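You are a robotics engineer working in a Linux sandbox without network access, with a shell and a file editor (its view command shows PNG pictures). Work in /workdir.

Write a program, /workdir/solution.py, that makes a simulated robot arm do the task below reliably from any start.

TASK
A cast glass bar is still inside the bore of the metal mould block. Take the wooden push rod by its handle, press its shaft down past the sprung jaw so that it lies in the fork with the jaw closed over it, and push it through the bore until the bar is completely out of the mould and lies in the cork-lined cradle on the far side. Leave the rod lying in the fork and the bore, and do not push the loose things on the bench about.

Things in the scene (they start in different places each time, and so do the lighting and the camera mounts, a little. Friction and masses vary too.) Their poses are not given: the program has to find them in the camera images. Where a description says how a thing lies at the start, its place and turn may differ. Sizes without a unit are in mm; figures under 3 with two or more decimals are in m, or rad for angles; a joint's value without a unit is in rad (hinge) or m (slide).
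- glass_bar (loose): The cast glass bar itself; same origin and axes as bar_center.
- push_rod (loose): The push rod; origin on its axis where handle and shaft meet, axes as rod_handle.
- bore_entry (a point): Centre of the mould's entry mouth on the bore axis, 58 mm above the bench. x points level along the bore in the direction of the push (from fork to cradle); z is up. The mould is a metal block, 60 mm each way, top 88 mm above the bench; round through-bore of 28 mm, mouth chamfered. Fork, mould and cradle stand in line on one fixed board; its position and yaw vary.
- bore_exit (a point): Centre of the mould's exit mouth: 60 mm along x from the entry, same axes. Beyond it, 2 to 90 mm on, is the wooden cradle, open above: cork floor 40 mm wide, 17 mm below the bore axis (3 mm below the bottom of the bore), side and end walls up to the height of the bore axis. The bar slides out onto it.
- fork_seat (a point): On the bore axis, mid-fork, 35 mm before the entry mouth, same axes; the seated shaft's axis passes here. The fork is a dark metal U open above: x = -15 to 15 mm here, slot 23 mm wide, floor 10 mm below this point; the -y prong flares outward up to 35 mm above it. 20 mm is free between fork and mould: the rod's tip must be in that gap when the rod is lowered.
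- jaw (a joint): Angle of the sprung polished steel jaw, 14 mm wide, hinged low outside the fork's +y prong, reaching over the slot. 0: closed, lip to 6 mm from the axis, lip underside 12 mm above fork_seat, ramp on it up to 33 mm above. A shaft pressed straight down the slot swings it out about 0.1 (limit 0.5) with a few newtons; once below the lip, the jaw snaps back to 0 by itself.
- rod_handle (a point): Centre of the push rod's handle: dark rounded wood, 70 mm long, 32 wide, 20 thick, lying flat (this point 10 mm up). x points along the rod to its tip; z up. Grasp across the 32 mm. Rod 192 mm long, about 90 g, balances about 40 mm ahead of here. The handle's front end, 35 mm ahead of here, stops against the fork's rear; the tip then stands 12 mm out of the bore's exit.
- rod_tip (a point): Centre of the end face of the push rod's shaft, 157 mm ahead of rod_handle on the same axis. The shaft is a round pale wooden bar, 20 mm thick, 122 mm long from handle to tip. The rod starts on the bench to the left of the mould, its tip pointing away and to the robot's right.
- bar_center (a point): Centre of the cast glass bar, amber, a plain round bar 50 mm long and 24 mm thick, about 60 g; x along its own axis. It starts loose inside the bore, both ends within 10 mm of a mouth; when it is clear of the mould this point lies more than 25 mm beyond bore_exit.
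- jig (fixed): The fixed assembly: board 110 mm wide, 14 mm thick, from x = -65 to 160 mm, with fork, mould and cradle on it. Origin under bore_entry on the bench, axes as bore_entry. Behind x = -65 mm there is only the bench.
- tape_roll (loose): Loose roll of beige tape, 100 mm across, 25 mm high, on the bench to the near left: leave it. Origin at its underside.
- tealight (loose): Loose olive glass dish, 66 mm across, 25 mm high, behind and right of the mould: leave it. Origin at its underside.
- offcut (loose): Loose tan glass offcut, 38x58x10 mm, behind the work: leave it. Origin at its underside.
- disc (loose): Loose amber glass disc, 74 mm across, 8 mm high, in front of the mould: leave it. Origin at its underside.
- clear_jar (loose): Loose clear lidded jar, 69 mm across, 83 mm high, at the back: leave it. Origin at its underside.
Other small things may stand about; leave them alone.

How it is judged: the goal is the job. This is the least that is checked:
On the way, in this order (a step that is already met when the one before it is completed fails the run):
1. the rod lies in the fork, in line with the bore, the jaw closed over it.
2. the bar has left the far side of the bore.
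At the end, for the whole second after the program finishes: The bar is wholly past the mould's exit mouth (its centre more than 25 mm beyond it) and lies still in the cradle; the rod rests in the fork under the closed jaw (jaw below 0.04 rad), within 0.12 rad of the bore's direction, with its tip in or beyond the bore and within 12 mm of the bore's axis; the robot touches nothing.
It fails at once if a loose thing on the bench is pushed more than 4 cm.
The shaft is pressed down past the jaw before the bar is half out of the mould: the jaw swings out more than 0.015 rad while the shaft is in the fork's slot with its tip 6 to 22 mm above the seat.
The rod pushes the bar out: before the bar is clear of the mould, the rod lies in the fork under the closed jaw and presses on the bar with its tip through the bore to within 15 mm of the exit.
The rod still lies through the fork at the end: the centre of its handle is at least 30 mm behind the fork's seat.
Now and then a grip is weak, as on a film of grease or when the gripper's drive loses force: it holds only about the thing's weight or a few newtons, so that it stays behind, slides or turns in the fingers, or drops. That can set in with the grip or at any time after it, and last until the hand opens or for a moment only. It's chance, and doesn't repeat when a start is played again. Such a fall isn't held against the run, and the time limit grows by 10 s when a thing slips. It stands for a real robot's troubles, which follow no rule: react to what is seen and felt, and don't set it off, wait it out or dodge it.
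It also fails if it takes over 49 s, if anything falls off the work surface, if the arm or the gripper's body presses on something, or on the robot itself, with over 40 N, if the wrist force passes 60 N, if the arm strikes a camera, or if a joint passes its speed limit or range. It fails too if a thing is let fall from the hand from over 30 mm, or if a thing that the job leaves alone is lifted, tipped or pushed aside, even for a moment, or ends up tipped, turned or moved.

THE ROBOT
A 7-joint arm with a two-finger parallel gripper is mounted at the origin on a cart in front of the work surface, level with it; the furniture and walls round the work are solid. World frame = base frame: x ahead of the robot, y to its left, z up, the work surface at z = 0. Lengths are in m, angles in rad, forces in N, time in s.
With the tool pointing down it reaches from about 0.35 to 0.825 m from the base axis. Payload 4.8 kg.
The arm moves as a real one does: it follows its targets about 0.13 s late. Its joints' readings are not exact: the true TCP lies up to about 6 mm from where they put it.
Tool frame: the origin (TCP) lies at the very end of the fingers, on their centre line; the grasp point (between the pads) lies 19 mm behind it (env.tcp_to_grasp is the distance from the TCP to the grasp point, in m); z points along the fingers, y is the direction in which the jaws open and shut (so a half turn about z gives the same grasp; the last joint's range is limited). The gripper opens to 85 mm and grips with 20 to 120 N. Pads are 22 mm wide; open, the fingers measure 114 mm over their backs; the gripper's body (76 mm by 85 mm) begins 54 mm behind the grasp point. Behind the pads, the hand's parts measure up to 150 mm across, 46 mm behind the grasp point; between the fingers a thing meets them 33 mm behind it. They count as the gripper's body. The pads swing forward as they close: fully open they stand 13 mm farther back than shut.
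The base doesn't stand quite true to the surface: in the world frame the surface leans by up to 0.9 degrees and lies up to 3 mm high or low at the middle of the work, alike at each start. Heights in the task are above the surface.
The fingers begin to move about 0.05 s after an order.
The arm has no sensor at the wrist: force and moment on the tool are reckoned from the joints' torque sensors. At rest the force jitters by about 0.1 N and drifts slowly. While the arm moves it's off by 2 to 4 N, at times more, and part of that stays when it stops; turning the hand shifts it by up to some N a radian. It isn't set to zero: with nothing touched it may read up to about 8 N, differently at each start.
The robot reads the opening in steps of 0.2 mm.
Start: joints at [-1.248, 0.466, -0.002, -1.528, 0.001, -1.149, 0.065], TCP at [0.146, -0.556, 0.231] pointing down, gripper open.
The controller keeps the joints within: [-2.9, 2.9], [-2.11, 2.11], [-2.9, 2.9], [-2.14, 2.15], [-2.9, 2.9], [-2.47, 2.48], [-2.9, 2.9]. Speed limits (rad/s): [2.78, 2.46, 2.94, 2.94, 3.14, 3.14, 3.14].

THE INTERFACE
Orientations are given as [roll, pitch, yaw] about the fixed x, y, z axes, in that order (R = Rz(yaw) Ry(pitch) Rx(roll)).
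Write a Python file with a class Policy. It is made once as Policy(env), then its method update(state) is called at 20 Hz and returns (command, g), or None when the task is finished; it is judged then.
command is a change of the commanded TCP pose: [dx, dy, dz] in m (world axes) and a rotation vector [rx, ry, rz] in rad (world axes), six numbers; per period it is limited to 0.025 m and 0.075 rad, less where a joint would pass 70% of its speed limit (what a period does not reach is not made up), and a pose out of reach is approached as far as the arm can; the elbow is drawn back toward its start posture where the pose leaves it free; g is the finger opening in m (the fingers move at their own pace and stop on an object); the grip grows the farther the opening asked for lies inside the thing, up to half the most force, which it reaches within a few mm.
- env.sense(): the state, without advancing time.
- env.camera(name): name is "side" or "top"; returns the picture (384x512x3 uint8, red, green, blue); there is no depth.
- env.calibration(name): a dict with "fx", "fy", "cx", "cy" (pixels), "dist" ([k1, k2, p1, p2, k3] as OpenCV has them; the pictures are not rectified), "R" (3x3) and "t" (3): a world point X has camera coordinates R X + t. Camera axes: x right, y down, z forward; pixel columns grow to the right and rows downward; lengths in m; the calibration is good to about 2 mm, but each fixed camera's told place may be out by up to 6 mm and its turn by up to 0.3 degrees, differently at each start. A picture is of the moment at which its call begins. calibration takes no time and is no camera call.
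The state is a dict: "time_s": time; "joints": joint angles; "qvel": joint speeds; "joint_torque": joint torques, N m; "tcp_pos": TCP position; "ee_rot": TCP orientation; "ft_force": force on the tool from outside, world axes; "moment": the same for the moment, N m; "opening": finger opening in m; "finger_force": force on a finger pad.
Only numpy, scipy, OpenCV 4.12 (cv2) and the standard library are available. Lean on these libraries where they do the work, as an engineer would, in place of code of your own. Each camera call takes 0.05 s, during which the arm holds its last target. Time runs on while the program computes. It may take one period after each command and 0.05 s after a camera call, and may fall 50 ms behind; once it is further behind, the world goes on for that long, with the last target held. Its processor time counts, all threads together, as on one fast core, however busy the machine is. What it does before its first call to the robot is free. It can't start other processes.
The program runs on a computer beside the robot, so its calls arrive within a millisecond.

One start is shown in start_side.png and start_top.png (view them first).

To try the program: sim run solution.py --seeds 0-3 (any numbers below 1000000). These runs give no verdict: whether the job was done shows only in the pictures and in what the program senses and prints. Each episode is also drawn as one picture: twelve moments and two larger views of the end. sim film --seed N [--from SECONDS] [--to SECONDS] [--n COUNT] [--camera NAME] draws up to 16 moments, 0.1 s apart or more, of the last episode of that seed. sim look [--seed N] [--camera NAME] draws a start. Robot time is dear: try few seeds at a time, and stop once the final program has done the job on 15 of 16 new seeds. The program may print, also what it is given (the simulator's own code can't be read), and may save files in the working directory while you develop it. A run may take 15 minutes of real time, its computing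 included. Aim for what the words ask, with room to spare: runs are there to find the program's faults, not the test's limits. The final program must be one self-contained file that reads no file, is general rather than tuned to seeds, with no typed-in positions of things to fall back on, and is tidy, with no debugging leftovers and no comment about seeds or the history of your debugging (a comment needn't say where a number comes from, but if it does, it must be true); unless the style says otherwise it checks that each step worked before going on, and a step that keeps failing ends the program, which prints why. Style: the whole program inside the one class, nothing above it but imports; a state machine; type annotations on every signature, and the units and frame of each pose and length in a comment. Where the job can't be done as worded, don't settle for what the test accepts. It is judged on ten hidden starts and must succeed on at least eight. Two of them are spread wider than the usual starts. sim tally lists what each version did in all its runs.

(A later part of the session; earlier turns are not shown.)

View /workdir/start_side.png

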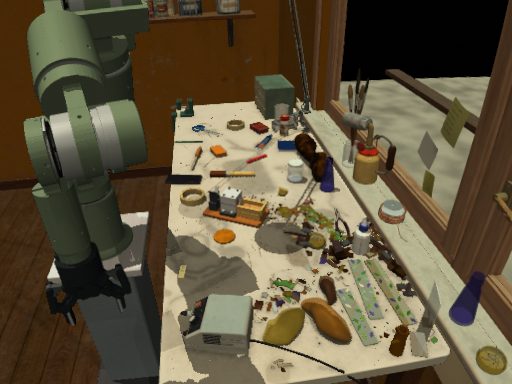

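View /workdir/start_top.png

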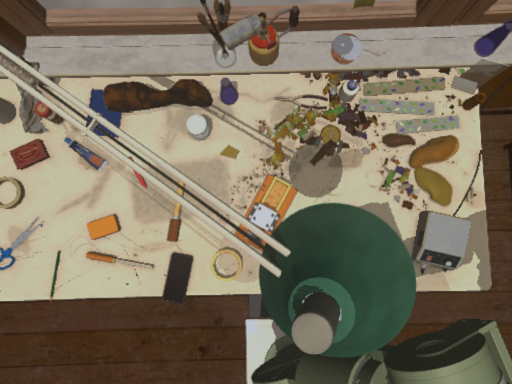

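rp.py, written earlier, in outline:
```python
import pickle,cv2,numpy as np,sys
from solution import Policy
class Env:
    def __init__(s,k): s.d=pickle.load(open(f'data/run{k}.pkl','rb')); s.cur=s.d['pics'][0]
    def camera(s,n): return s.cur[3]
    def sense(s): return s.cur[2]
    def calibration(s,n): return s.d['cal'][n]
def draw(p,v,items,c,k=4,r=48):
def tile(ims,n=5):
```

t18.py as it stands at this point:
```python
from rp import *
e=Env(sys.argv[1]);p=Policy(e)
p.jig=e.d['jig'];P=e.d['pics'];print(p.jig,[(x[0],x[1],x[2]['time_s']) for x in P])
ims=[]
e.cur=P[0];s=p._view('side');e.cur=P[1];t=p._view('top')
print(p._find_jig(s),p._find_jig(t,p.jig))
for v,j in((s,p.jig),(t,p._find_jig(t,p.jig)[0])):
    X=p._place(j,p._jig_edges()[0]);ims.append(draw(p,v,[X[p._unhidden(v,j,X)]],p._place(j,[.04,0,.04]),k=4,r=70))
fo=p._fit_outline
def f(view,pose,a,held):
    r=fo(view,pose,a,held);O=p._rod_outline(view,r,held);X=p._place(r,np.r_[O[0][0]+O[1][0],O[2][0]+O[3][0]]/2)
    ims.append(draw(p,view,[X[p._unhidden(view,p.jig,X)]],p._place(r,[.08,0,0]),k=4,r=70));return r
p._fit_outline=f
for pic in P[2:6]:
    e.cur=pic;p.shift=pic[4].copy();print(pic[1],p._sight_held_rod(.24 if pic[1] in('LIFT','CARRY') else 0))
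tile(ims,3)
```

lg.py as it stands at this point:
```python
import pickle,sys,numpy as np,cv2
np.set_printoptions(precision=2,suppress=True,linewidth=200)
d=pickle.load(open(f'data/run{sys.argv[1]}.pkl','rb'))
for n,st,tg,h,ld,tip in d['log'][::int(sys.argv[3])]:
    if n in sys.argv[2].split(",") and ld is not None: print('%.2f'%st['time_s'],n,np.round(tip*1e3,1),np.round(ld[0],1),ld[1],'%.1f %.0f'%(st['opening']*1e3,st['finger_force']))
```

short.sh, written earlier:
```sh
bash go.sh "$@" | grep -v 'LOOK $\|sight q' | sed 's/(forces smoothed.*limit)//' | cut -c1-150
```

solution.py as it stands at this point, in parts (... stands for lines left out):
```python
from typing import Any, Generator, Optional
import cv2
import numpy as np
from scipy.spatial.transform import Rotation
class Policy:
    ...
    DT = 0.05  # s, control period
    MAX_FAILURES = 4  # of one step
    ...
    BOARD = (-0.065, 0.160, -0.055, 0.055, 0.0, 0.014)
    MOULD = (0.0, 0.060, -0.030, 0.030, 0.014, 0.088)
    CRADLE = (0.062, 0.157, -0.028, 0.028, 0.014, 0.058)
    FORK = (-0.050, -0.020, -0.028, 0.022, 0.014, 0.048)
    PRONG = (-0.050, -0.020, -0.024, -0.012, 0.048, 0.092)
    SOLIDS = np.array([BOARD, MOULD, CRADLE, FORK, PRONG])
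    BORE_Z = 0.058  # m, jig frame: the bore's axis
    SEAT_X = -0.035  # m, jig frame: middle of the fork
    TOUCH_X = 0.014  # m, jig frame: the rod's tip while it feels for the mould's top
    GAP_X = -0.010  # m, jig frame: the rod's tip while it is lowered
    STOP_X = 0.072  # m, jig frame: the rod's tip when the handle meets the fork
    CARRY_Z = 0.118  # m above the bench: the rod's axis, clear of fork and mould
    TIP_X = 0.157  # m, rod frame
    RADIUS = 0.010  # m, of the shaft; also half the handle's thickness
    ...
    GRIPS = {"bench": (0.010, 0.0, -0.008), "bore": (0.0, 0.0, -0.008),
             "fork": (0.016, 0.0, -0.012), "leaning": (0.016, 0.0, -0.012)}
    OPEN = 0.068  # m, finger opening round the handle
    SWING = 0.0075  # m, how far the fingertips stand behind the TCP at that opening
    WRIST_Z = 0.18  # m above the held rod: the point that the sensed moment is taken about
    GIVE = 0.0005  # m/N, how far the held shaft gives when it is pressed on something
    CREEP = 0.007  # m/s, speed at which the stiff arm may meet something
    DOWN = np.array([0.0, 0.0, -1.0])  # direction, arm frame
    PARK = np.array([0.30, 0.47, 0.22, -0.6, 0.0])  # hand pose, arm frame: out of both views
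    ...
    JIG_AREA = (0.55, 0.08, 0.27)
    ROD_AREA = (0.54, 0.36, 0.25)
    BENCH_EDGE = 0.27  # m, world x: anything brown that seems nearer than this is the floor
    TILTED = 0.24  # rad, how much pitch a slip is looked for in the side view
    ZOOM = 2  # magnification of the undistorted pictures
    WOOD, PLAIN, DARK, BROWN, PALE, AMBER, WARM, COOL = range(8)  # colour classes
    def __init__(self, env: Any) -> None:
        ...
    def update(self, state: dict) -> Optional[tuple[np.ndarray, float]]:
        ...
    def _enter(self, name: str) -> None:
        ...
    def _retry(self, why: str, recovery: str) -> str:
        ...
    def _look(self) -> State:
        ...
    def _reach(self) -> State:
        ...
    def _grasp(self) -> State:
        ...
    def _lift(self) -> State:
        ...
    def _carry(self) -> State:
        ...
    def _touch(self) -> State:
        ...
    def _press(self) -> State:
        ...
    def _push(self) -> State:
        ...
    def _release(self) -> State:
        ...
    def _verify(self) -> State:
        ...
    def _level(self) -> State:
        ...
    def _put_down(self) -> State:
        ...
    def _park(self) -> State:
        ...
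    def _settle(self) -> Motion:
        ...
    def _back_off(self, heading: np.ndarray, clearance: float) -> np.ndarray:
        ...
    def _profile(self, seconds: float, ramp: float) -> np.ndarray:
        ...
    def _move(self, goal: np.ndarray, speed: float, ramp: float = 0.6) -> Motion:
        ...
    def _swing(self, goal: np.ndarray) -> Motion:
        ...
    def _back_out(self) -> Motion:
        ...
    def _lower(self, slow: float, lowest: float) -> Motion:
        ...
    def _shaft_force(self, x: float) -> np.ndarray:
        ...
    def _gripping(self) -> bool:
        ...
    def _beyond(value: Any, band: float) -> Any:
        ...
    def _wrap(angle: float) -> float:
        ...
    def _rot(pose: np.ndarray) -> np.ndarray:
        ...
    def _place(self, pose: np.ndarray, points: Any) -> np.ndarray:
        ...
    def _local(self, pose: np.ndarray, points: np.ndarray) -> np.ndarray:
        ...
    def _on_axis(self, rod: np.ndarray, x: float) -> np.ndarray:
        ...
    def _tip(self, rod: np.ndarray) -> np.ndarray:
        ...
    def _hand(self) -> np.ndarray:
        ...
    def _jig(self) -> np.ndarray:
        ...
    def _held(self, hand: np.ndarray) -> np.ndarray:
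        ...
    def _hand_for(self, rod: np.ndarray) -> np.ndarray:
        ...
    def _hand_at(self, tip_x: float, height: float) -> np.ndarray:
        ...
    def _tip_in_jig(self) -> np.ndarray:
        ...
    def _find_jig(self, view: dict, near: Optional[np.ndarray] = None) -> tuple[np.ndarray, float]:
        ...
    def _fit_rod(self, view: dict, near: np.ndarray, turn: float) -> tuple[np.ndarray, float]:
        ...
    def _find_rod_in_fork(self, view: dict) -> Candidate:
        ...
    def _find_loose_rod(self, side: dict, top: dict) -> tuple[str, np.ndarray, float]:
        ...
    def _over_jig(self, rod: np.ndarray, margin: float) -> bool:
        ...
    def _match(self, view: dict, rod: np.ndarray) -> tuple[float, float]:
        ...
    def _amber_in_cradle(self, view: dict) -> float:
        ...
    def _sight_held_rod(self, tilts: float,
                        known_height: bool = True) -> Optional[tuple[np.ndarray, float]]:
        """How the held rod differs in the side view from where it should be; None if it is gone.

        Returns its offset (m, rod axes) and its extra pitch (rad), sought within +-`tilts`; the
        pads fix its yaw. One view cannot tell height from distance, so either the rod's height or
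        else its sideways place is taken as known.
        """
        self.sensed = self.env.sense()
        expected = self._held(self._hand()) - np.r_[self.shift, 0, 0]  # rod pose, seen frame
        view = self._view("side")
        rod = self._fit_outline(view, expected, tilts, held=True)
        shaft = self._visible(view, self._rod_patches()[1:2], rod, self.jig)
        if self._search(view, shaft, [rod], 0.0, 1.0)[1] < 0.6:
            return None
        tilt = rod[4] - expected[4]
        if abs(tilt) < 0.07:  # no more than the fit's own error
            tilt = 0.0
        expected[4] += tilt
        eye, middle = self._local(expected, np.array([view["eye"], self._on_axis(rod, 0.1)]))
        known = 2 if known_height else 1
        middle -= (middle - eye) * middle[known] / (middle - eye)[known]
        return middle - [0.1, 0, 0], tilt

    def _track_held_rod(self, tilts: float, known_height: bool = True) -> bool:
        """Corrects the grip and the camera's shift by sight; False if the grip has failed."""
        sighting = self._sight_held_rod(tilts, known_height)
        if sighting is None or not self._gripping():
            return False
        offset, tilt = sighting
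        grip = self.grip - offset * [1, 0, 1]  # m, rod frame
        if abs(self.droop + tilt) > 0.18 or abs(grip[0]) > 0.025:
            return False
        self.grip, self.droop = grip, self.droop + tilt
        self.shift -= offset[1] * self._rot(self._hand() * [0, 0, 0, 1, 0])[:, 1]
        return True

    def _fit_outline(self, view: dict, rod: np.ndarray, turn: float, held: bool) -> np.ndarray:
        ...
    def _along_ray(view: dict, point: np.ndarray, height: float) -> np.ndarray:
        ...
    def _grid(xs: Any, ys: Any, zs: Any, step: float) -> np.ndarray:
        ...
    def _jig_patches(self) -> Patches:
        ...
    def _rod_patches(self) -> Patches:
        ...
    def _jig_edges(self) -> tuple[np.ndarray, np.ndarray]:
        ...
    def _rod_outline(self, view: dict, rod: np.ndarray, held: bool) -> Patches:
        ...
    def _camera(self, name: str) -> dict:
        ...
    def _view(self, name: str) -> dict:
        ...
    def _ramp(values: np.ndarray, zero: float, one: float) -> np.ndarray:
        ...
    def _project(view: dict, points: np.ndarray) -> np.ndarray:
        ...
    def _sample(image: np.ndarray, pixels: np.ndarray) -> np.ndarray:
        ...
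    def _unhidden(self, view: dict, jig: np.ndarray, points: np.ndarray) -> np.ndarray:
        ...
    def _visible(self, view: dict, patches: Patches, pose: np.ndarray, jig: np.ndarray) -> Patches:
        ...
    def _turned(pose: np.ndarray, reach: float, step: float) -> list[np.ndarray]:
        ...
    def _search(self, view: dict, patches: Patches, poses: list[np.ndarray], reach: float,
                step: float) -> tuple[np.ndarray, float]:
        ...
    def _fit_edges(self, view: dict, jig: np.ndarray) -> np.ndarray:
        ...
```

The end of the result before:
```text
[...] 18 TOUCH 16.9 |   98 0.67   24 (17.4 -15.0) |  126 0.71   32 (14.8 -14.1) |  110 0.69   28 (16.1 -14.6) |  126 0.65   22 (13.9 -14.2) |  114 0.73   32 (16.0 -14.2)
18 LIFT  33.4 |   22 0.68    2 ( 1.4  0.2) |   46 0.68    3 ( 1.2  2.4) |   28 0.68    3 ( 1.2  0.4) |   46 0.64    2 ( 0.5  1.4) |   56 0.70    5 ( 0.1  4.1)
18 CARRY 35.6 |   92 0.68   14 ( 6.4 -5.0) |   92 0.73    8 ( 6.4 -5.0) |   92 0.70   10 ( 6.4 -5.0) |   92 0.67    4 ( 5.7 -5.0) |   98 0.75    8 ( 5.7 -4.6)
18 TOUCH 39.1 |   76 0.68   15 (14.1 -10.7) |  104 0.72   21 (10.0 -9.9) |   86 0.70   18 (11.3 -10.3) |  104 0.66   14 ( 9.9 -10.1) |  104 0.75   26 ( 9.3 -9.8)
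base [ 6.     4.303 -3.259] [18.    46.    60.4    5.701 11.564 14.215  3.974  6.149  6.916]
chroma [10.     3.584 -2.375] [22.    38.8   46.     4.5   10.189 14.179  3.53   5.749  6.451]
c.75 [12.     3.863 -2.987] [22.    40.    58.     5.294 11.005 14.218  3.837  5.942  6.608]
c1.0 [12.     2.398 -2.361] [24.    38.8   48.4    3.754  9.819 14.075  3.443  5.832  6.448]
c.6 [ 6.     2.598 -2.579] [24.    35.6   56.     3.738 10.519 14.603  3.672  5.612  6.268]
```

```bash
cd /workdir && cat > t18.py <<'P'
from rp import *
ims=[]
for k,idx in((18,(2,3,4)),(7,(2,3,4))):
  e=Env(k);p=Policy(e);p.jig=p._find_jig(p._view('side'))[0]
  for i in idx:
    pic=e.cur=e.d['pics'][i];p.shift=pic[4].copy();p.sensed=pic[2];ex=p._held(p._hand())-np.r_[p.shift,0,0];v=p._view('side')
    k_=6;r_=46;c=p._place(ex,[.08,0,0]);im=draw(p,v,[],c,k_,r_);m=p._project(v,c).astype(int)-r_
    for t,col in((.24,(0,255,0)),(0,(0,0,255))):
        r=p._fit_outline(v,ex,t,True);O=p._rod_outline(v,r,True);X=p._place(r,np.r_[O[0][0]+O[1][0],O[2][0]+O[3][0]]/2)
        for u in (p._project(v,X)-m)*k_: cv2.circle(im,tuple(np.round(u).astype(int)),1,col,-1)
    ims.append(im)
tile(ims,3)
P
python3 t18.py; python3 lg.py 18 CARRY,TOUCH 3 | head -45
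```

View /workdir/z.png

```text
11.12 CARRY [-196.6  293.5  118.9] [ 3.3 -2.4 -1. ] [ 0.17 -0.43] 30.8 58
11.27 CARRY [-195.9  293.1  118. ] [ 2.4 -3.   0.4] [ 0.27 -0.46] 30.8 58
11.42 CARRY [-194.7  289.9  115.6] [ 0.5 -1.  -0.6] [ 0.19 -0.29] 30.8 58
11.57 CARRY [-179.8  268.8  112.8] [ 0.8 -2.6 -0.6] [ 0.39 -0.5 ] 30.8 58
11.72 CARRY [-157.9  240.   115.6] [ 1.3 -0.6 -1.6] [ 0.46 -0.08] 30.8 58
11.87 CARRY [-134.2  208.3  118.5] [ 1.5 -1.  -0.4] [ 0.25 -0.35] 30.8 58
12.02 CARRY [-110.7  176.   119. ] [ 1.5 -3.1  0.3] [ 0.11 -0.4 ] 30.8 58
12.17 CARRY [-87.2 143.2 118.6] [ 1.3 -1.3 -0.7] [ 0.42 -0.39] 30.8 58
12.32 CARRY [-63.8 110.6 118.5] [-0.1 -2.6 -0.1] [ 0.61 -0.14] 30.8 58
12.47 CARRY [-40.4  78.1 118.6] [ 0.9 -3.4 -1. ] [ 0.47 -0.39] 30.8 58
12.62 CARRY [-17.5  45.9 118.8] [ 2.7 -3.1 -1.6] [ 0.8  -0.25] 30.8 58
12.77 CARRY [  1.7  18.8 119.2] [ 2.  -2.2 -0.2] [ 0.2  -0.57] 30.8 58
12.92 CARRY [ 12.    3.6 119.4] [ 1.5 -1.9 -0.1] [ 0.12 -0.53] 30.8 58
13.07 CARRY [ 13.8   1.  119. ] [ 2.  -1.9  0.7] [ 0.52 -0.59] 30.8 58
13.27 CARRY [ 13.4   5.7 103.3] [ 1.7 -3.5 -0.2] [ 0.54 -0.48] 30.8 58
13.42 CARRY [ 14.2   3.1 103.9] [ 1.7 -3.2 -0.9] [ 0.43 -0.42] 30.8 58
13.57 CARRY [ 16.5   0.3 113.8] [ 2.  -2.8 -1.2] [ 0.5  -0.51] 30.8 58
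13.72 TOUCH [ 13.   -0.9 118.9] [ 2.2 -2.8 -1.3] [-0.68 -0.34] 30.8 58
13.87 TOUCH [ 13.5   0.6 117.5] [ 1.8 -2.7 -1.4] [-0.31 -0.23] 30.8 58
14.02 TOUCH [ 14.1   0.4 114.6] [ 2.9 -2.7 -0.6] [-0.24 -0.33] 30.8 58
14.17 TOUCH [ 14.3  -0.5 111.9] [ 3.1 -2.3  0.4] [-0.47 -0.38] 30.8 58
14.32 TOUCH [ 14.5  -0.1 110.2] [ 3.1 -3.5  0.3] [0.27 0.04] 30.8 58
14.47 TOUCH [ 14.7   0.1 108.3] [ 2.7 -2.6 -0.6] [-0.26 -0.29] 30.8 58
14.62 TOUCH [ 14.9   0.1 106.1] [-0.1 -2.3 -0.2] [-0.37 -0.33] 30.8 58
14.77 TOUCH [ 15.1   0.3 103.9] [ 1.3 -2.6 -1.5] [-0.53 -0.47] 30.8 58
14.92 TOUCH [ 15.    0.4 101.7] [ 1.9 -3.  -0.3] [-0.34 -0.11] 30.8 58
15.07 TOUCH [14.5  0.2 99.2] [ 1.3 -3.8  1. ] [-0.06 -0.09] 30.8 58
15.22 TOUCH [14.7 -0.2 96.8] [ 2.1 -3.6 -1.4] [-0.21 -0.28] 30.8 58
15.37 TOUCH [14.9 -0.2 94.6] [ 2.6 -2.6  1.9] [-0.17  1.12] 30.8 58
15.52 TOUCH [14.9 -0.  92.5] [ 1.2 -1.8  6.1] [-0.19  3.95] 30.8 58
15.67 TOUCH [14.8 -0.1 95.3] [ 0.9 -0.9  7.4] [2.34 5.14] 30.8 57
15.82 TOUCH [14.4 -3.2 96.5] [ 2.1 -1.3  4.3] [1.92 4.56] 30.8 58
15.97 TOUCH [ 15.   -5.5 101.6] [ 1.6 -2.  -0.7] [-0.33 -0.35] 30.8 58
16.12 TOUCH [ 14.7  -3.1 105.5] [ 1.7 -0.8 -1. ] [-0.13  0.01] 30.8 58
16.27 TOUCH [ 11.6  -0.5 106.2] [ 2.6 -2.5  0.1] [ 0.07 -0.07] 30.8 58
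16.42 TOUCH [  3.6   1.7 106.5] [ 1.7 -4.6 -1.3] [-0.72 -0.53] 30.8 58
16.57 TOUCH [ -5.8   4.4 106.6] [ 2.3 -2.1 -1.4] [-0.89 -0.8 ] 30.8 58
16.72 TOUCH [ -9.8   4.6 106.4] [ 3.6 -1.2 -0.7] [-0.35 -0.33] 30.8 58
16.87 TOUCH [ -9.7   1.5 105.5] [ 3.7 -2.4 -0.6] [-0.09 -0.31] 30.8 58
17.07 TOUCH [ -6.4  -2.7 105.3] [ 1.9 -1.8 -0.3] [-0.16 -0.26] 30.8 58
17.22 TOUCH [ -6.5  -3.3 105.1] [ 1.9 -1.3  0.7] [ 0.09 -0.08] 30.8 58
33.60 CARRY [-190.3  298.5  118.7] [ 3.  -2.8 -1.6] [ 0.3  -0.18] 30.8 58
33.75 CARRY [-190.4  297.3  117.6] [ 2.9 -2.3 -0.3] [ 0.41 -0.07] 30.8 58
33.90 CARRY [-182.2  282.5  112.3] [ 2.  -3.1  1. ] [ 0.71 -0.23] 30.8 58
34.05 CARRY [-162.9  255.8  113.6] [ 1.3 -2.2 -0.2] [ 0.7  -0.08] 30.8 58
```

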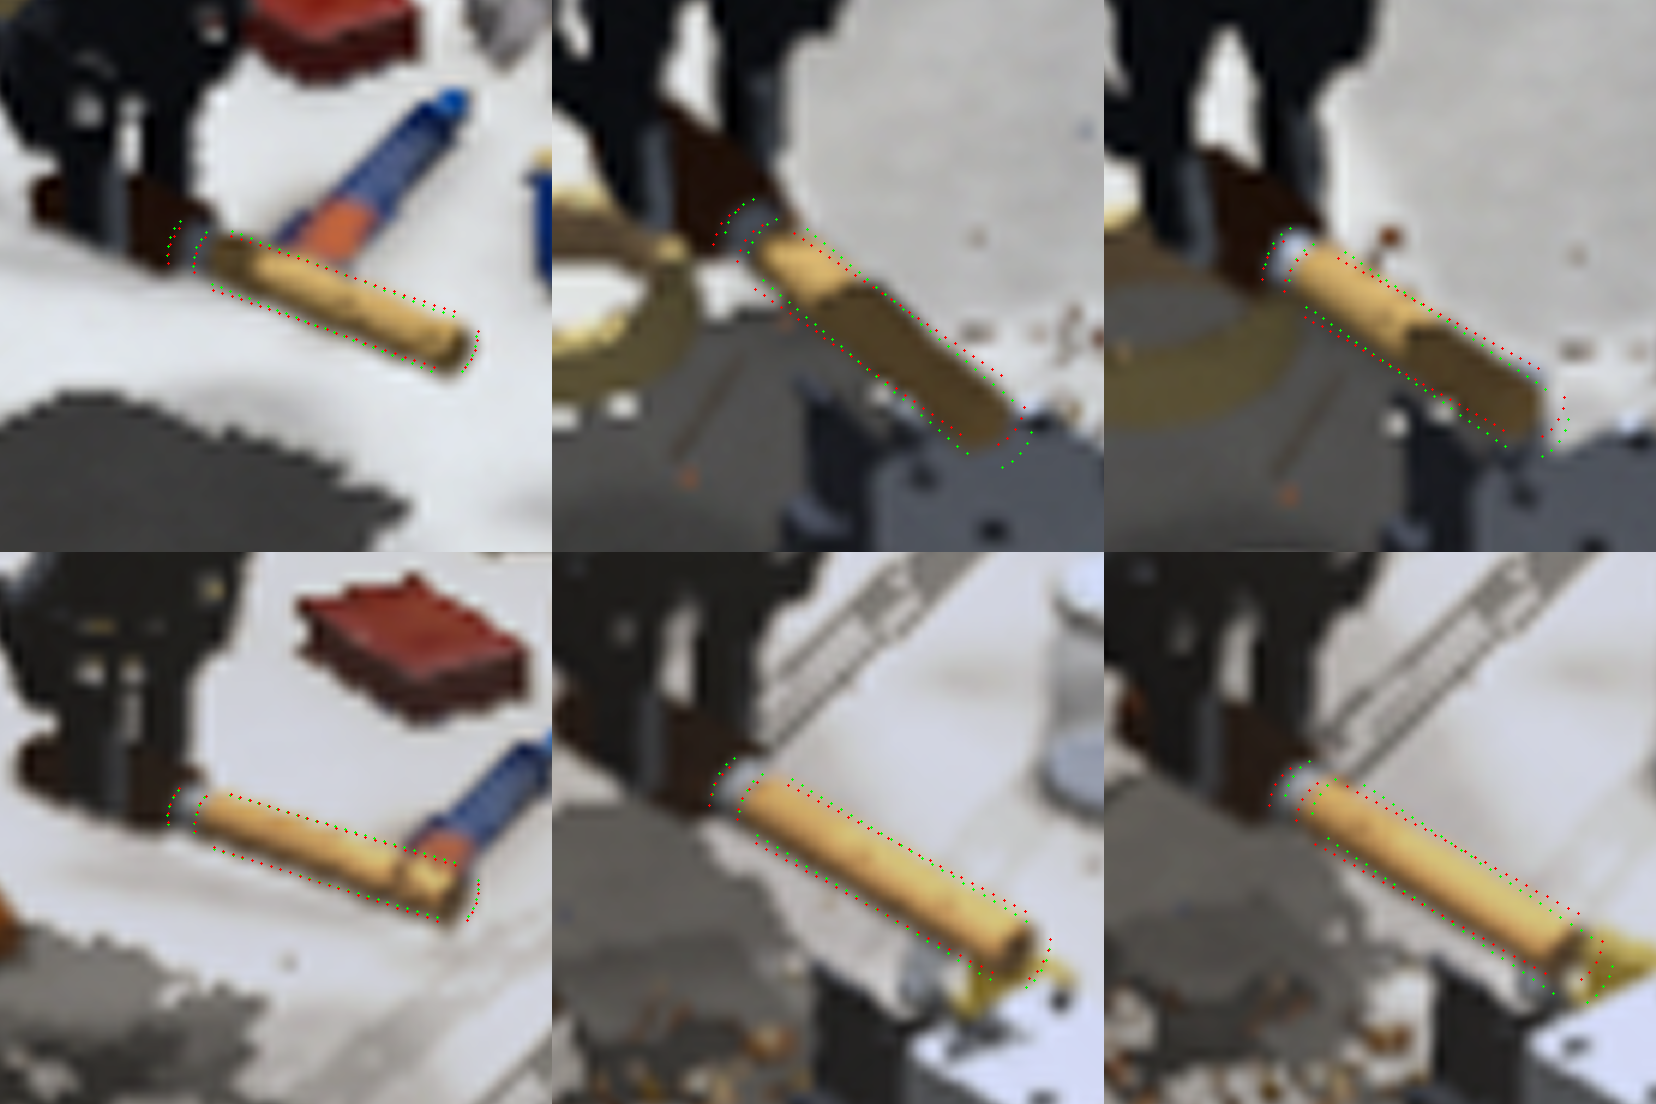

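```bash
cd /workdir && cp data/run18.pkl data/old18.pk && bash short.sh 18; python3 lg.py 18 PRESS,PUSH 4 | head -50;  python3 - <<'P'
import pickle
L=pickle.load(open('/workdir/data/run18.pkl','rb'))['log'];last=None
for l in L:
    if l[0]!=last: print(l[0],'pitch %.3f'%l[2][4],'yaw %.3f %.3f'%(l[2][3],l[3][3]),l[1]['ee_rot'])
    last=l[0]
P
```

```text
seed 18: ran (28.66 s, 0.71 s of it while the program computed)
  peaks : {'wrist_N': 18.7, 'joint_speed': 0.22}
    0.05 REACH tip [ 466.3 -624.5  238.4] shift [ 2.5 -7.4  0. ] maxF 2 ff 0
    8.81 GRASP tip [-184.1  280.4   10.5] shift [ 2.5 -7.4 -2.9] maxF 24 ff 0
    9.56 LIFT tip [-184.   279.8   10.2] shift [ 2.5 -7.4 -2.9] maxF 13 ff 58
    10.76 CARRY tip [-187.4  282.3  120.4] shift [ 0.6 -9.1 -2.9] maxF 6 ff 58
    13.41 TOUCH tip [ 16.7  -2.9 118.9] shift [ 4.3 -7.  -2.9] maxF 5 ff 58
    17.16 PRESS tip [ -8.4  -1.8 105.3] shift [ 6.5 -5.8 -5.9] maxF 5 ff 58
    20.31 PUSH tip [-9.7  0.  55.7] shift [ 5.7 -6.2 -4.9] maxF 5 ff 58
    25.41 RELEASE tip [72.8 -3.5 58.6] shift [ 5.7 -6.2 -4.9] maxF 19 ff 58
    27.06 VERIFY tip [ 71.9  -3.9 159.6] shift [ 5.7 -6.2 -4.9] maxF 17 ff 0
    Done: the bar lies in the cradle and the rod in the fork.
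    27.11 DONE tip [ 71.9  -4.1 159.3] shift [ 5.7 -6.2 -4.9] maxF 3 ff 0
1 run
17.36 PRESS [-10.1  -2.7 102.4] [ 1.3 -1.1 -1.4] [0.3  0.24] 30.8 58
17.56 PRESS [-10.   -1.   98.4] [ 0.8 -2.5  1.7] [0.3  0.31] 30.8 58
17.76 PRESS [-10.6   1.7  93.8] [ 1.4 -2.6  0.1] [0.1  0.12] 30.8 58
17.96 PRESS [-11.1   1.3  88.6] [ 1.5 -2.6  0.1] [-0.21  0.52] 30.8 58
18.16 PRESS [-10.3   0.3  83.4] [ 2.2 -4.   0.7] [-0.7   0.93] 30.8 58
18.36 PRESS [-9.7 -0.1 78.3] [ 2.7 -3.4 -0.1] [-0.21  0.44] 30.8 58
18.56 PRESS [-9.6 -0.3 73.8] [ 1.7 -4.4  0.6] [-0.25  0.21] 30.8 58
18.76 PRESS [-9.6 -0.1 70.3] [ 2.2 -4.5 -0.9] [-0.26  0.  ] 30.8 58
18.96 PRESS [-9.6 -0.  67.4] [ 0.4 -0.7 -0.1] [0.41 0.25] 30.8 58
19.16 PRESS [-9.6 -0.1 64.9] [ 0.9 -1.4  0.5] [0.71 0.49] 30.8 58
19.36 PRESS [-9.6 -0.1 62.9] [ 2.5 -3.   1.3] [0.2  0.51] 30.8 58
19.56 PRESS [-9.6 -0.1 61.1] [ 3.4 -3.2  1.4] [-0.09  0.99] 30.8 58
19.76 PRESS [-9.6 -0.1 59.3] [ 0.9 -3.7  1.4] [-0.35  1.87] 30.8 58
19.96 PRESS [-9.6 -0.1 57.5] [ 0.2 -1.3  3.8] [-0.14  2.89] 30.8 58
20.16 PRESS [-9.6 -0.2 55.6] [ 2.  -1.4  4.8] [0.16 3.53] 30.8 58
20.41 PUSH [-9.9 -0.4 56.3] [ 3.4 -0.7  3.9] [0.68 3.63] 30.8 58
20.61 PUSH [-10.1   0.1  57.9] [ 0.8 -1.9  2.6] [0.11 2.88] 30.8 58
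20.81 PUSH [-6.8 -0.8 58.3] [ 1.6 -0.6  2.1] [0.25 2.2 ] 30.8 57
21.01 PUSH [-2.9 -1.4 58.6] [-0.4 -2.  -0.3] [2.34 1.84] 30.8 58
21.21 PUSH [ 0.4  0.4 59.5] [ 1.5 -4.6  0.2] [-0.16  1.57] 30.8 60
21.41 PUSH [ 3.4  0.6 59.9] [ 1.1 -5.  -0.3] [-1.98  1.21] 30.8 61
21.61 PUSH [ 7.   0.7 59.8] [-0.2 -6.3  0.1] [-4.08  0.8 ] 30.8 62
21.81 PUSH [13.4  0.  58.9] [-0.2 -3.7  3.8] [-2.89  1.96] 30.8 61
22.01 PUSH [20.1 -0.5 58.8] [ 0.4 -6.1  2.2] [-3.45  1.75] 30.8 61
22.21 PUSH [26.9 -0.9 59.1] [ 0.5 -6.9  1.3] [-3.89  1.59] 30.8 61
22.41 PUSH [33.7 -1.3 59.3] [-1.3 -5.3  2.7] [-4.58  1.4 ] 30.8 61
22.61 PUSH [39.1 -1.4 58.9] [-1.5 -7.9  1.2] [-6.02  1.68] 30.8 62
22.81 PUSH [44.2 -1.8 59. ] [-1.5 -7.5  2.9] [-5.56  1.57] 30.8 61
23.01 PUSH [49.2 -2.1 59. ] [-1.1 -7.   3.1] [-5.61  1.51] 30.8 60
23.21 PUSH [54.7 -2.5 59. ] [-1.  -5.8  2.1] [-5.51  1.33] 30.8 59
23.41 PUSH [59.6 -2.9 59. ] [-3.6 -5.7  3.1] [-4.37  1.44] 30.8 58
23.61 PUSH [62.6 -3.1 59. ] [-3.9 -5.2  3.2] [-3.1   1.81] 30.8 57
23.81 PUSH [64.3 -3.2 59. ] [-1.7 -3.5  4.1] [-2.03  1.9 ] 30.8 57
24.01 PUSH [65.7 -3.3 59. ] [-1.2 -2.5  3.2] [-1.88  1.93] 30.8 57
24.21 PUSH [67.1 -3.4 58.9] [-2.  -2.6  2.4] [-1.7   2.24] 30.8 57
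24.41 PUSH [68.5 -3.5 58.9] [-2.  -2.9  4. ] [-1.6   2.48] 30.8 57
24.61 PUSH [69.9 -3.6 58.9] [-1.3 -4.6  3. ] [-1.75  2.53] 30.8 57
24.81 PUSH [71.3 -3.6 58.9] [-0.4 -3.8  5. ] [-2.61  1.95] 30.8 57
25.01 PUSH [72.7 -3.7 58.9] [-2.8 -2.2  5.4] [-2.55  2.49] 30.8 57
25.21 PUSH [72.9 -3.6 58.6] [-15.6  -1.8   9.9] [-6.61 -0.36] 30.8 58
25.41 PUSH [72.8 -3.5 58.6] [-13.6  -2.3   9.8] [-6.8  0.1] 30.8 58
LOOK pitch 0.002 yaw -1.314 -1.314 [ 3.14158913e+00  1.52499584e-03 -1.31388301e+00]
REACH pitch 0.002 yaw -1.314 -1.314 [ 3.14159249e+00  1.52243788e-03 -1.31388515e+00]
GRASP pitch 0.000 yaw -0.834 -0.834 [-3.13898378e+00 -1.48744956e-03 -8.34148510e-01]
LIFT pitch 0.000 yaw -0.834 -0.834 [ 3.14146484e+00 -1.36405152e-03 -8.34106221e-01]
CARRY pitch 0.000 yaw -0.834 -0.833 [ 3.14113383e+00 -1.67403860e-03 -8.32535186e-01]
TOUCH pitch 0.000 yaw -1.054 -1.056 [-3.14154174e+00 -1.31820648e-03 -1.05554754e+00]
PRESS pitch 0.016 yaw -1.054 -1.054 [-3.14113711  0.01557128 -1.0542024 ]
PUSH pitch 0.016 yaw -1.054 -1.054 [ 3.13867566  0.01583823 -1.05364831]
RELEASE pitch 0.016 yaw -1.054 -1.053 [ 3.14067529  0.01629579 -1.05250095]
VERIFY pitch 0.016 yaw -1.054 -1.054 [-3.14087231  0.014875   -1.05355025]
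```

```bash
cd /workdir && python3 - <<'P'
s=open('solution.py').read()
def r(a,b):
    global s
    assert s.count(a)==1,a
    s=s.replace(a,b)
r('''        tilt = rod[4] - expected[4]
        if abs(tilt) < 0.07:  # no more than the fit's own error
            tilt = 0.0
''','''        tilt = self._beyond(rod[4] - expected[4], 0.07)  # rad; the band is the fit's usual error
''')
r('''        if abs(self.droop + tilt) > 0.18 or abs(grip[0]) > 0.025:''','''        if abs(tilt) > 0.1 or abs(self.droop + tilt) > 0.18 or abs(grip[0]) > 0.025:''')
open('solution.py','w').write(s)
P
awk 'length>100{print FILENAME": "FNR": "length}' solution.py; bash short.sh 29,20 || true
```

```text
seed 29: ran (26.87 s, 0.92 s of it while the program computed)
  peaks : {'wrist_N': 24.85, 'joint_speed': 0.26}
    0.05 REACH tip [ 506.1 -675.7  238.4] shift [-2.  -3.5  0. ] maxF 3 ff 0
    8.28 GRASP tip [ 14.7 224.8  10.2] shift [-2.  -3.5 -3.1] maxF 33 ff 0
    9.03 LIFT tip [ 14.7 224.4  10.2] shift [-2.  -3.5 -3.1] maxF 10 ff 59
    10.23 CARRY tip [ 13.2 225.  119.6] shift [-2.7 -4.7 -3.1] maxF 7 ff 59
    12.08 TOUCH tip [ 15.9  -2.2 119. ] shift [-0.7 -3.2 -3.1] maxF 6 ff 59
    15.43 PRESS tip [ -8.4   1.2 104.9] shift [-0.  -2.8 -3.3] maxF 6 ff 59
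    18.73 PUSH tip [-9.6 -0.  55.4] shift [-0.3 -2.9 -3.3] maxF 9 ff 60
    23.63 RELEASE tip [72.  -1.9 58.6] shift [-0.3 -2.9 -3.3] maxF 19 ff 60
    25.28 VERIFY tip [ 70.8  -1.9 159.5] shift [-0.3 -2.9 -3.3] maxF 17 ff 0
    Done: the bar lies in the cradle and the rod in the fork.
    25.33 DONE tip [ 70.9  -2.1 159.2] shift [-0.3 -2.9 -3.3] maxF 4 ff 0
seed 20: ran (27.57 s, 0.92 s of it while the program computed)
  peaks : {'wrist_N': 17.51, 'joint_speed': 0.25}
    0.05 REACH tip [ 359.  -749.4  238.4] shift [-0.8  3.7  0. ] maxF 3 ff 0
    8.38 GRASP tip [ 30.  186.2  10. ] shift [-0.8  3.7 -3.1] maxF 22 ff 0
    9.12 LIFT tip [ 29.9 185.8  10.2] shift [-0.8  3.7 -3.1] maxF 11 ff 59
    10.32 CARRY tip [ 28.6 182.7 119.7] shift [ 1.5  5.8 -3.1] maxF 4 ff 59
    12.28 TOUCH tip [ 15.2  -0.1 118.8] shift [ 1.7  6.  -3.1] maxF 4 ff 59
    15.62 PRESS tip [ -8.8   0.4 104.6] shift [ 1.8  6.1 -3.1] maxF 4 ff 59
    19.32 PUSH tip [-9.6  0.  55.4] shift [-2.9  1.4 -3.1] maxF 10 ff 60
    24.27 RELEASE tip [73.3  1.2 58.3] shift [-2.9  1.4 -3.1] maxF 11 ff 60
    25.98 VERIFY tip [ 72.1   1.7 159.4] shift [-2.9  1.4 -3.1] maxF 7 ff 0
    Done: the bar lies in the cradle and the rod in the fork.
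    26.02 DONE tip [ 72.1   1.6 159.3] shift [-2.9  1.4 -3.1] maxF 3 ff 0
2 run
```

```bash
cd /workdir && md5sum solution.py && sim run solution.py --seeds 100-103 | tee v1.log
```

```text
f1cabf3ee5b0b1b57b0aee6941c1b045  solution.py
seed 100: ran (27.28 s, 0.73 s of it while the program computed)
  peaks (forces smoothed over 0.04 s; joint_speed as a share of its limit): {'wrist_N': 23.08, 'joint_speed': 0.3}
  printed:
    Done: the bar lies in the cradle and the rod in the fork.
seed 101: ran (27.12 s, 0.57 s of it while the program computed)
  peaks (forces smoothed over 0.04 s; joint_speed as a share of its limit): {'wrist_N': 17.24, 'joint_speed': 0.26}
  printed:
    Done: the bar lies in the cradle and the rod in the fork.
seed 102: ran (27.3 s, 0.7 s of it while the program computed)
  peaks (forces smoothed over 0.04 s; joint_speed as a share of its limit): {'wrist_N': 18.05, 'joint_speed': 0.27}
  printed:
    Done: the bar lies in the cradle and the rod in the fork.
seed 103: ran (27.48 s, 0.68 s of it while the program computed)
  peaks (forces smoothed over 0.04 s; joint_speed as a share of its limit): {'wrist_N': 26.87, 'joint_speed': 0.25}
  printed:
    Done: the bar lies in the cradle and the rod in the fork.
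seed 100 drawn, picture: /workdir/pics/film_92_100.png
seed 101 drawn, picture: /workdir/pics/film_92_101.png
seed 102 drawn, picture: /workdir/pics/film_92_102.png
seed 103 drawn, picture: /workdir/pics/film_92_103.png
4 run
```

```bash
cd /workdir && sim run solution.py --seeds 104-107 | tee v2.log | sed 's/(forces smoothed.*limit)//' | grep -v 'printed\|drawn'
```

View /workdir/pics/film_92_100.png

```text
seed 104: ran (25.87 s, 0.88 s of it while the program computed)
  peaks : {'wrist_N': 28.23, 'joint_speed': 0.26}
    Done: the bar lies in the cradle and the rod in the fork.
seed 105: ran (26.42 s, 0.72 s of it while the program computed)
  peaks : {'wrist_N': 21.78, 'joint_speed': 0.25}
    Done: the bar lies in the cradle and the rod in the fork.
seed 106: ran (27.54 s, 0.64 s of it while the program computed)
  peaks : {'wrist_N': 20.31, 'joint_speed': 0.33}
    Done: the bar lies in the cradle and the rod in the fork.
seed 107: ran (27.45 s, 0.8 s of it while the program computed)
  peaks : {'wrist_N': 17.25, 'joint_speed': 0.3}
    Done: the bar lies in the cradle and the rod in the fork.
4 run
```

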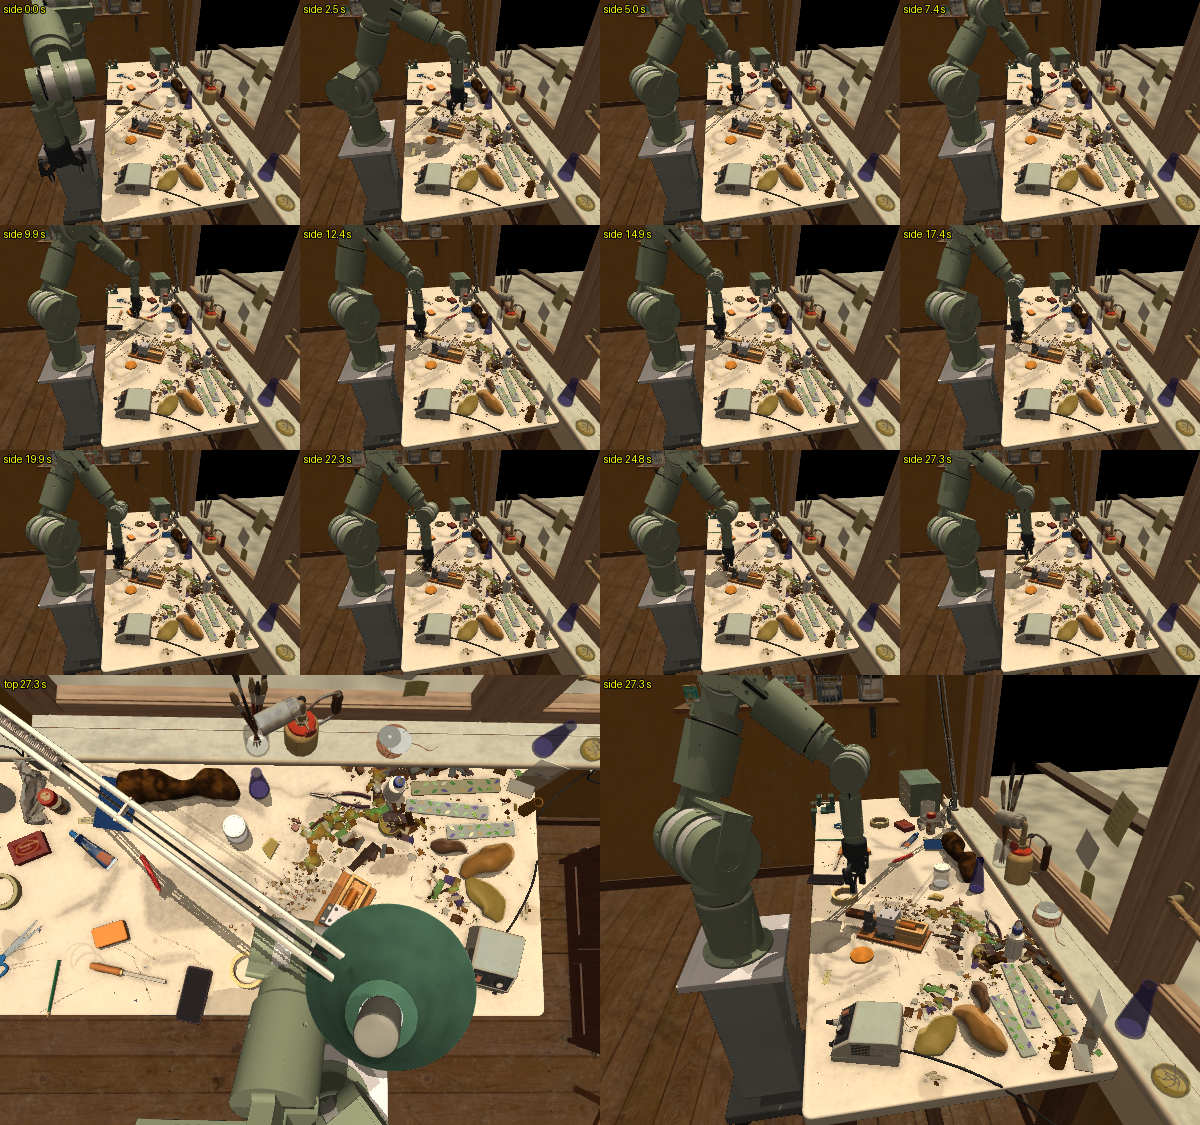

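```bash
cd /workdir && sim run solution.py --seeds 108-111 | tee v3.log | sed 's/(forces smoothed.*limit)//' | grep -v 'printed\|drawn'
```

```text
seed 108: ran (28.57 s, 0.97 s of it while the program computed)
  peaks : {'wrist_N': 19.28, 'joint_speed': 0.25}
    GRASP: the grip is not firm; going on with GRASP.
    GRASP: the grip is not firm; going on with GRASP.
    Done: the bar lies in the cradle and the rod in the fork.
seed 109: ran (27.87 s, 0.82 s of it while the program computed)
  peaks : {'wrist_N': 18.56, 'joint_speed': 0.25}
    GRASP: the grip is not firm; going on with GRASP.
    Done: the bar lies in the cradle and the rod in the fork.
seed 110: ran (27.63 s, 0.73 s of it while the program computed)
  peaks : {'wrist_N': 21.8, 'joint_speed': 0.25}
    Done: the bar lies in the cradle and the rod in the fork.
seed 111: ran (27.7 s, 0.9 s of it while the program computed)
  peaks : {'wrist_N': 19.23, 'joint_speed': 0.26}
    GRASP: the grip is not firm; going on with GRASP.
    Done: the bar lies in the cradle and the rod in the fork.
4 run
```

```bash
cd /workdir && sim run solution.py --seeds 112-115 | tee v4.log | sed 's/(forces smoothed.*limit)//' | grep -v 'printed\|drawn'; sim tally | tail -8; md5sum solution.py
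python3 - <<'P'
import cv2,glob,numpy as np
for name,box,out in (('side',(800,850,1000,990),'e_side.png'),('top',(220,830,420,970),'e_top.png')):
    ims=[]
    for s in range(100,116):
        im=cv2.imread(sorted(glob.glob(f'pics/film_*_{s}.png'))[-1]);x0,y0,x1,y1=box
        c=cv2.resize(im[y0:y1,x0:x1],None,fx=2.4,fy=2.4,interpolation=cv2.INTER_CUBIC);cv2.putText(c,str(s),(5,22),0,.8,(0,0,255),2);ims.append(c)
    cv2.imwrite(out,np.vstack([np.hstack(ims[i:i+4]) for i in range(0,16,4)]))
P
```

View /workdir/e_side.png

```text
seed 112: ran (27.45 s, 0.9 s of it while the program computed)
  peaks : {'wrist_N': 22.61, 'joint_speed': 0.25}
    Done: the bar lies in the cradle and the rod in the fork.
seed 113: ran (28.22 s, 0.88 s of it while the program computed)
  peaks : {'wrist_N': 21.32, 'joint_speed': 0.24}
    Done: the bar lies in the cradle and the rod in the fork.
seed 114: ran (27.19 s, 1.09 s of it while the program computed)
  peaks : {'wrist_N': 20.06, 'joint_speed': 0.27}
    Done: the bar lies in the cradle and the rod in the fork.
seed 115: ran (27.3 s, 1.05 s of it while the program computed)
  peaks : {'wrist_N': 19.62, 'joint_speed': 0.35}
    Done: the bar lies in the cradle and the rod in the fork.
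4 run
version 19, dev_4.py: 1 runs, on seeds 4; peak wrist force 35 N, highest fall 72 mm, largest shift of a thing to be left alone 0 mm
version 20, dev_17.py: 1 runs, on seeds 17; peak wrist force 35 N, highest fall 0 mm, largest shift of a thing to be left alone 0 mm
version 21, dev_18.py: 1 runs, on seeds 18; peak wrist force 63 N, highest fall 35 mm, largest shift of a thing to be left alone 0 mm
version 22, dev.py: 1 runs, on seeds 18; peak wrist force 31 N, highest fall 2 mm, largest shift of a thing to be left alone 0 mm
version 23, cap.py: 32 runs, on seeds 20-51; peak wrist force 0 N, highest fall 0 mm, largest shift of a thing to be left alone 0 mm
version 24, dev.py: 1 runs, on seeds 18; peak wrist force 19 N, highest fall 0 mm, largest shift of a thing to be left alone 0 mm
version 25, dev.py: 2 runs, on seeds 20,29; peak wrist force 25 N, highest fall 0 mm, largest shift of a thing to be left alone 0 mm
version 26, solution.py as it stands: 16 runs, on seeds 100-115; peak wrist force 28 N, highest fall 1 mm, largest shift of a thing to be left alone 0 mm
f1cabf3ee5b0b1b57b0aee6941c1b045  solution.py
```

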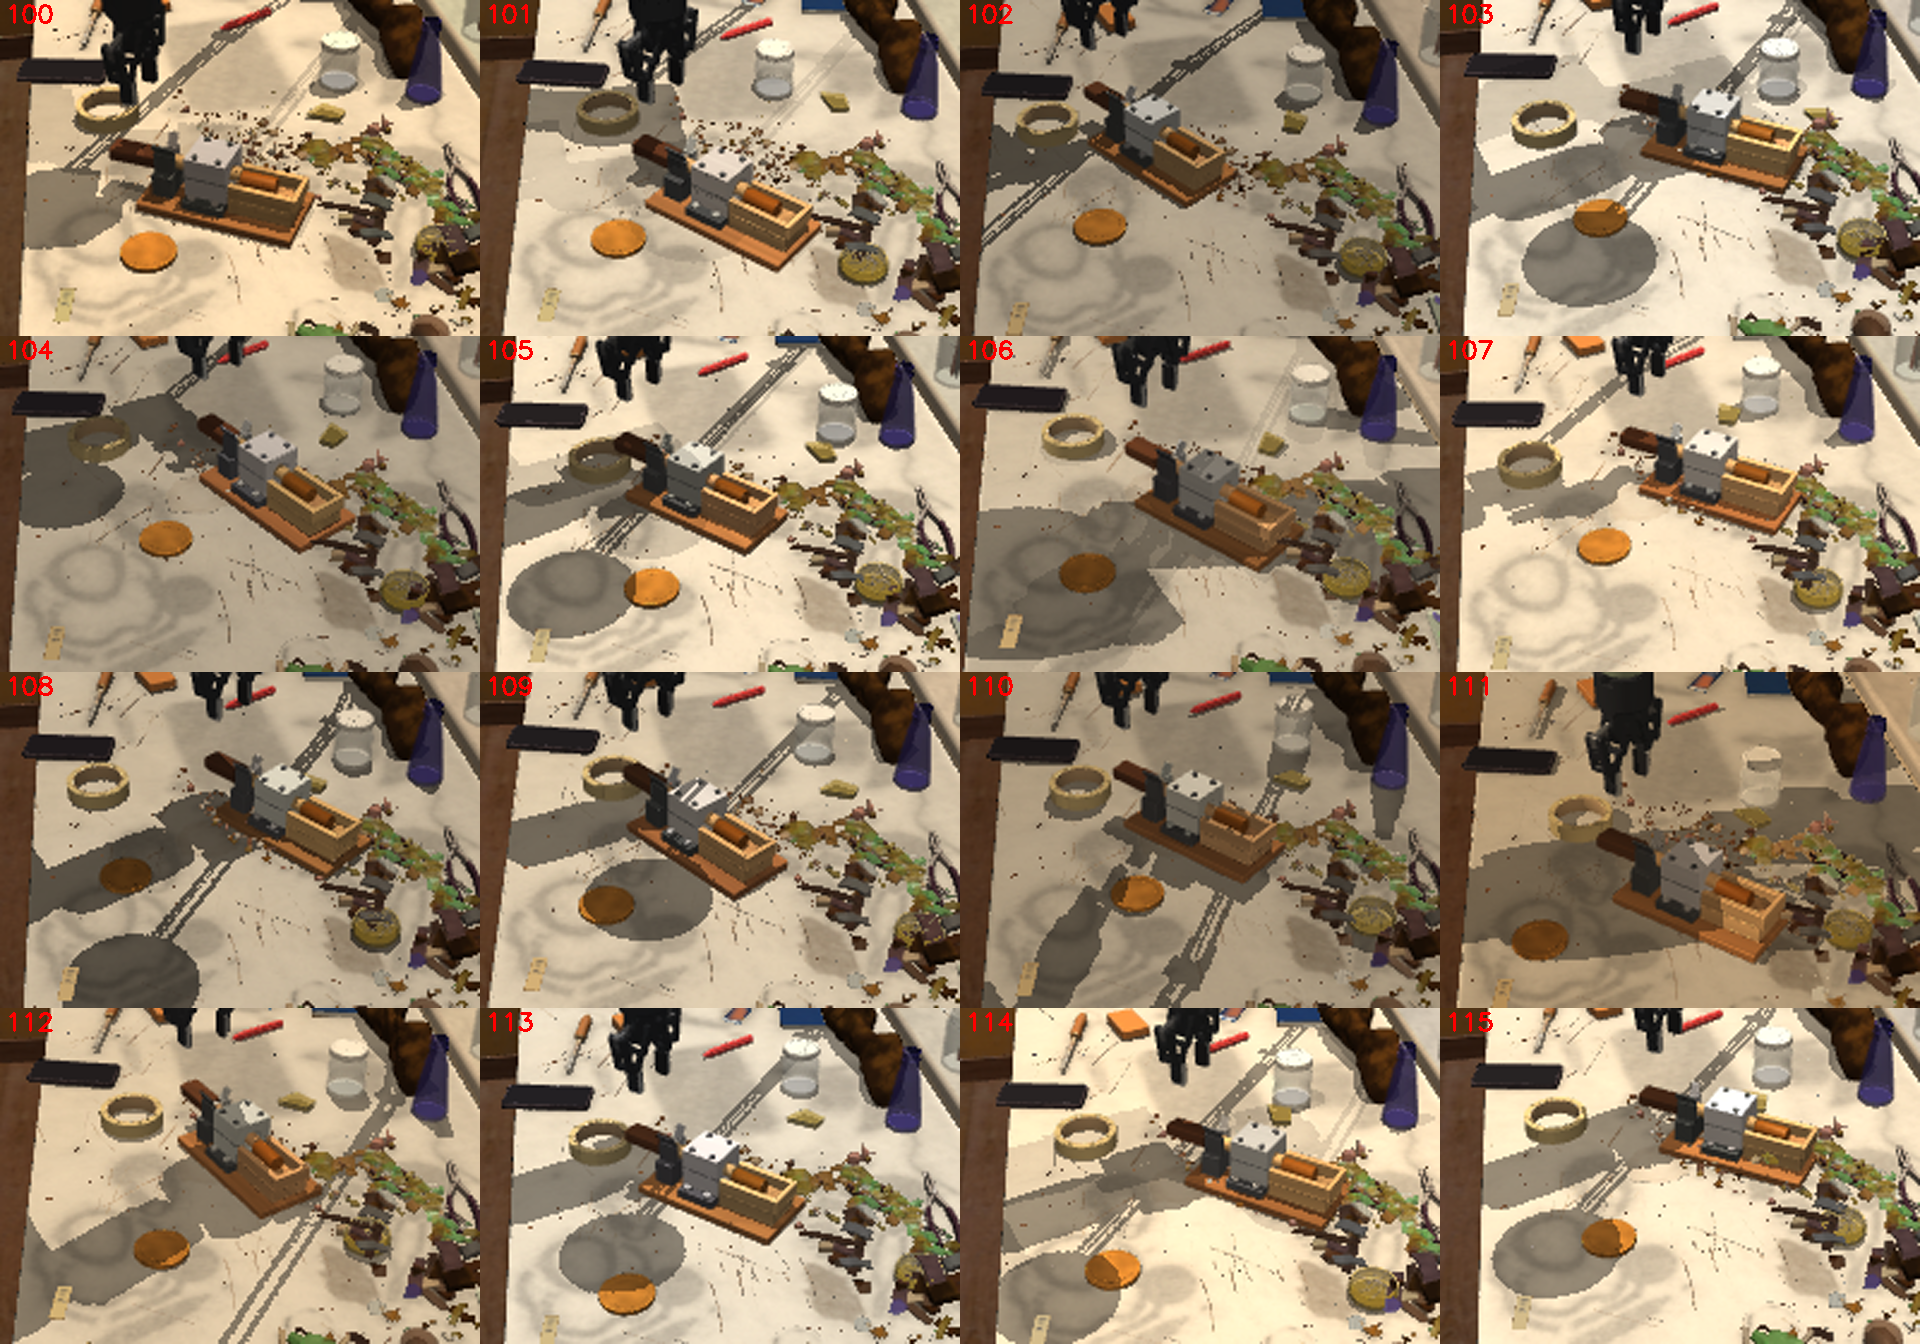

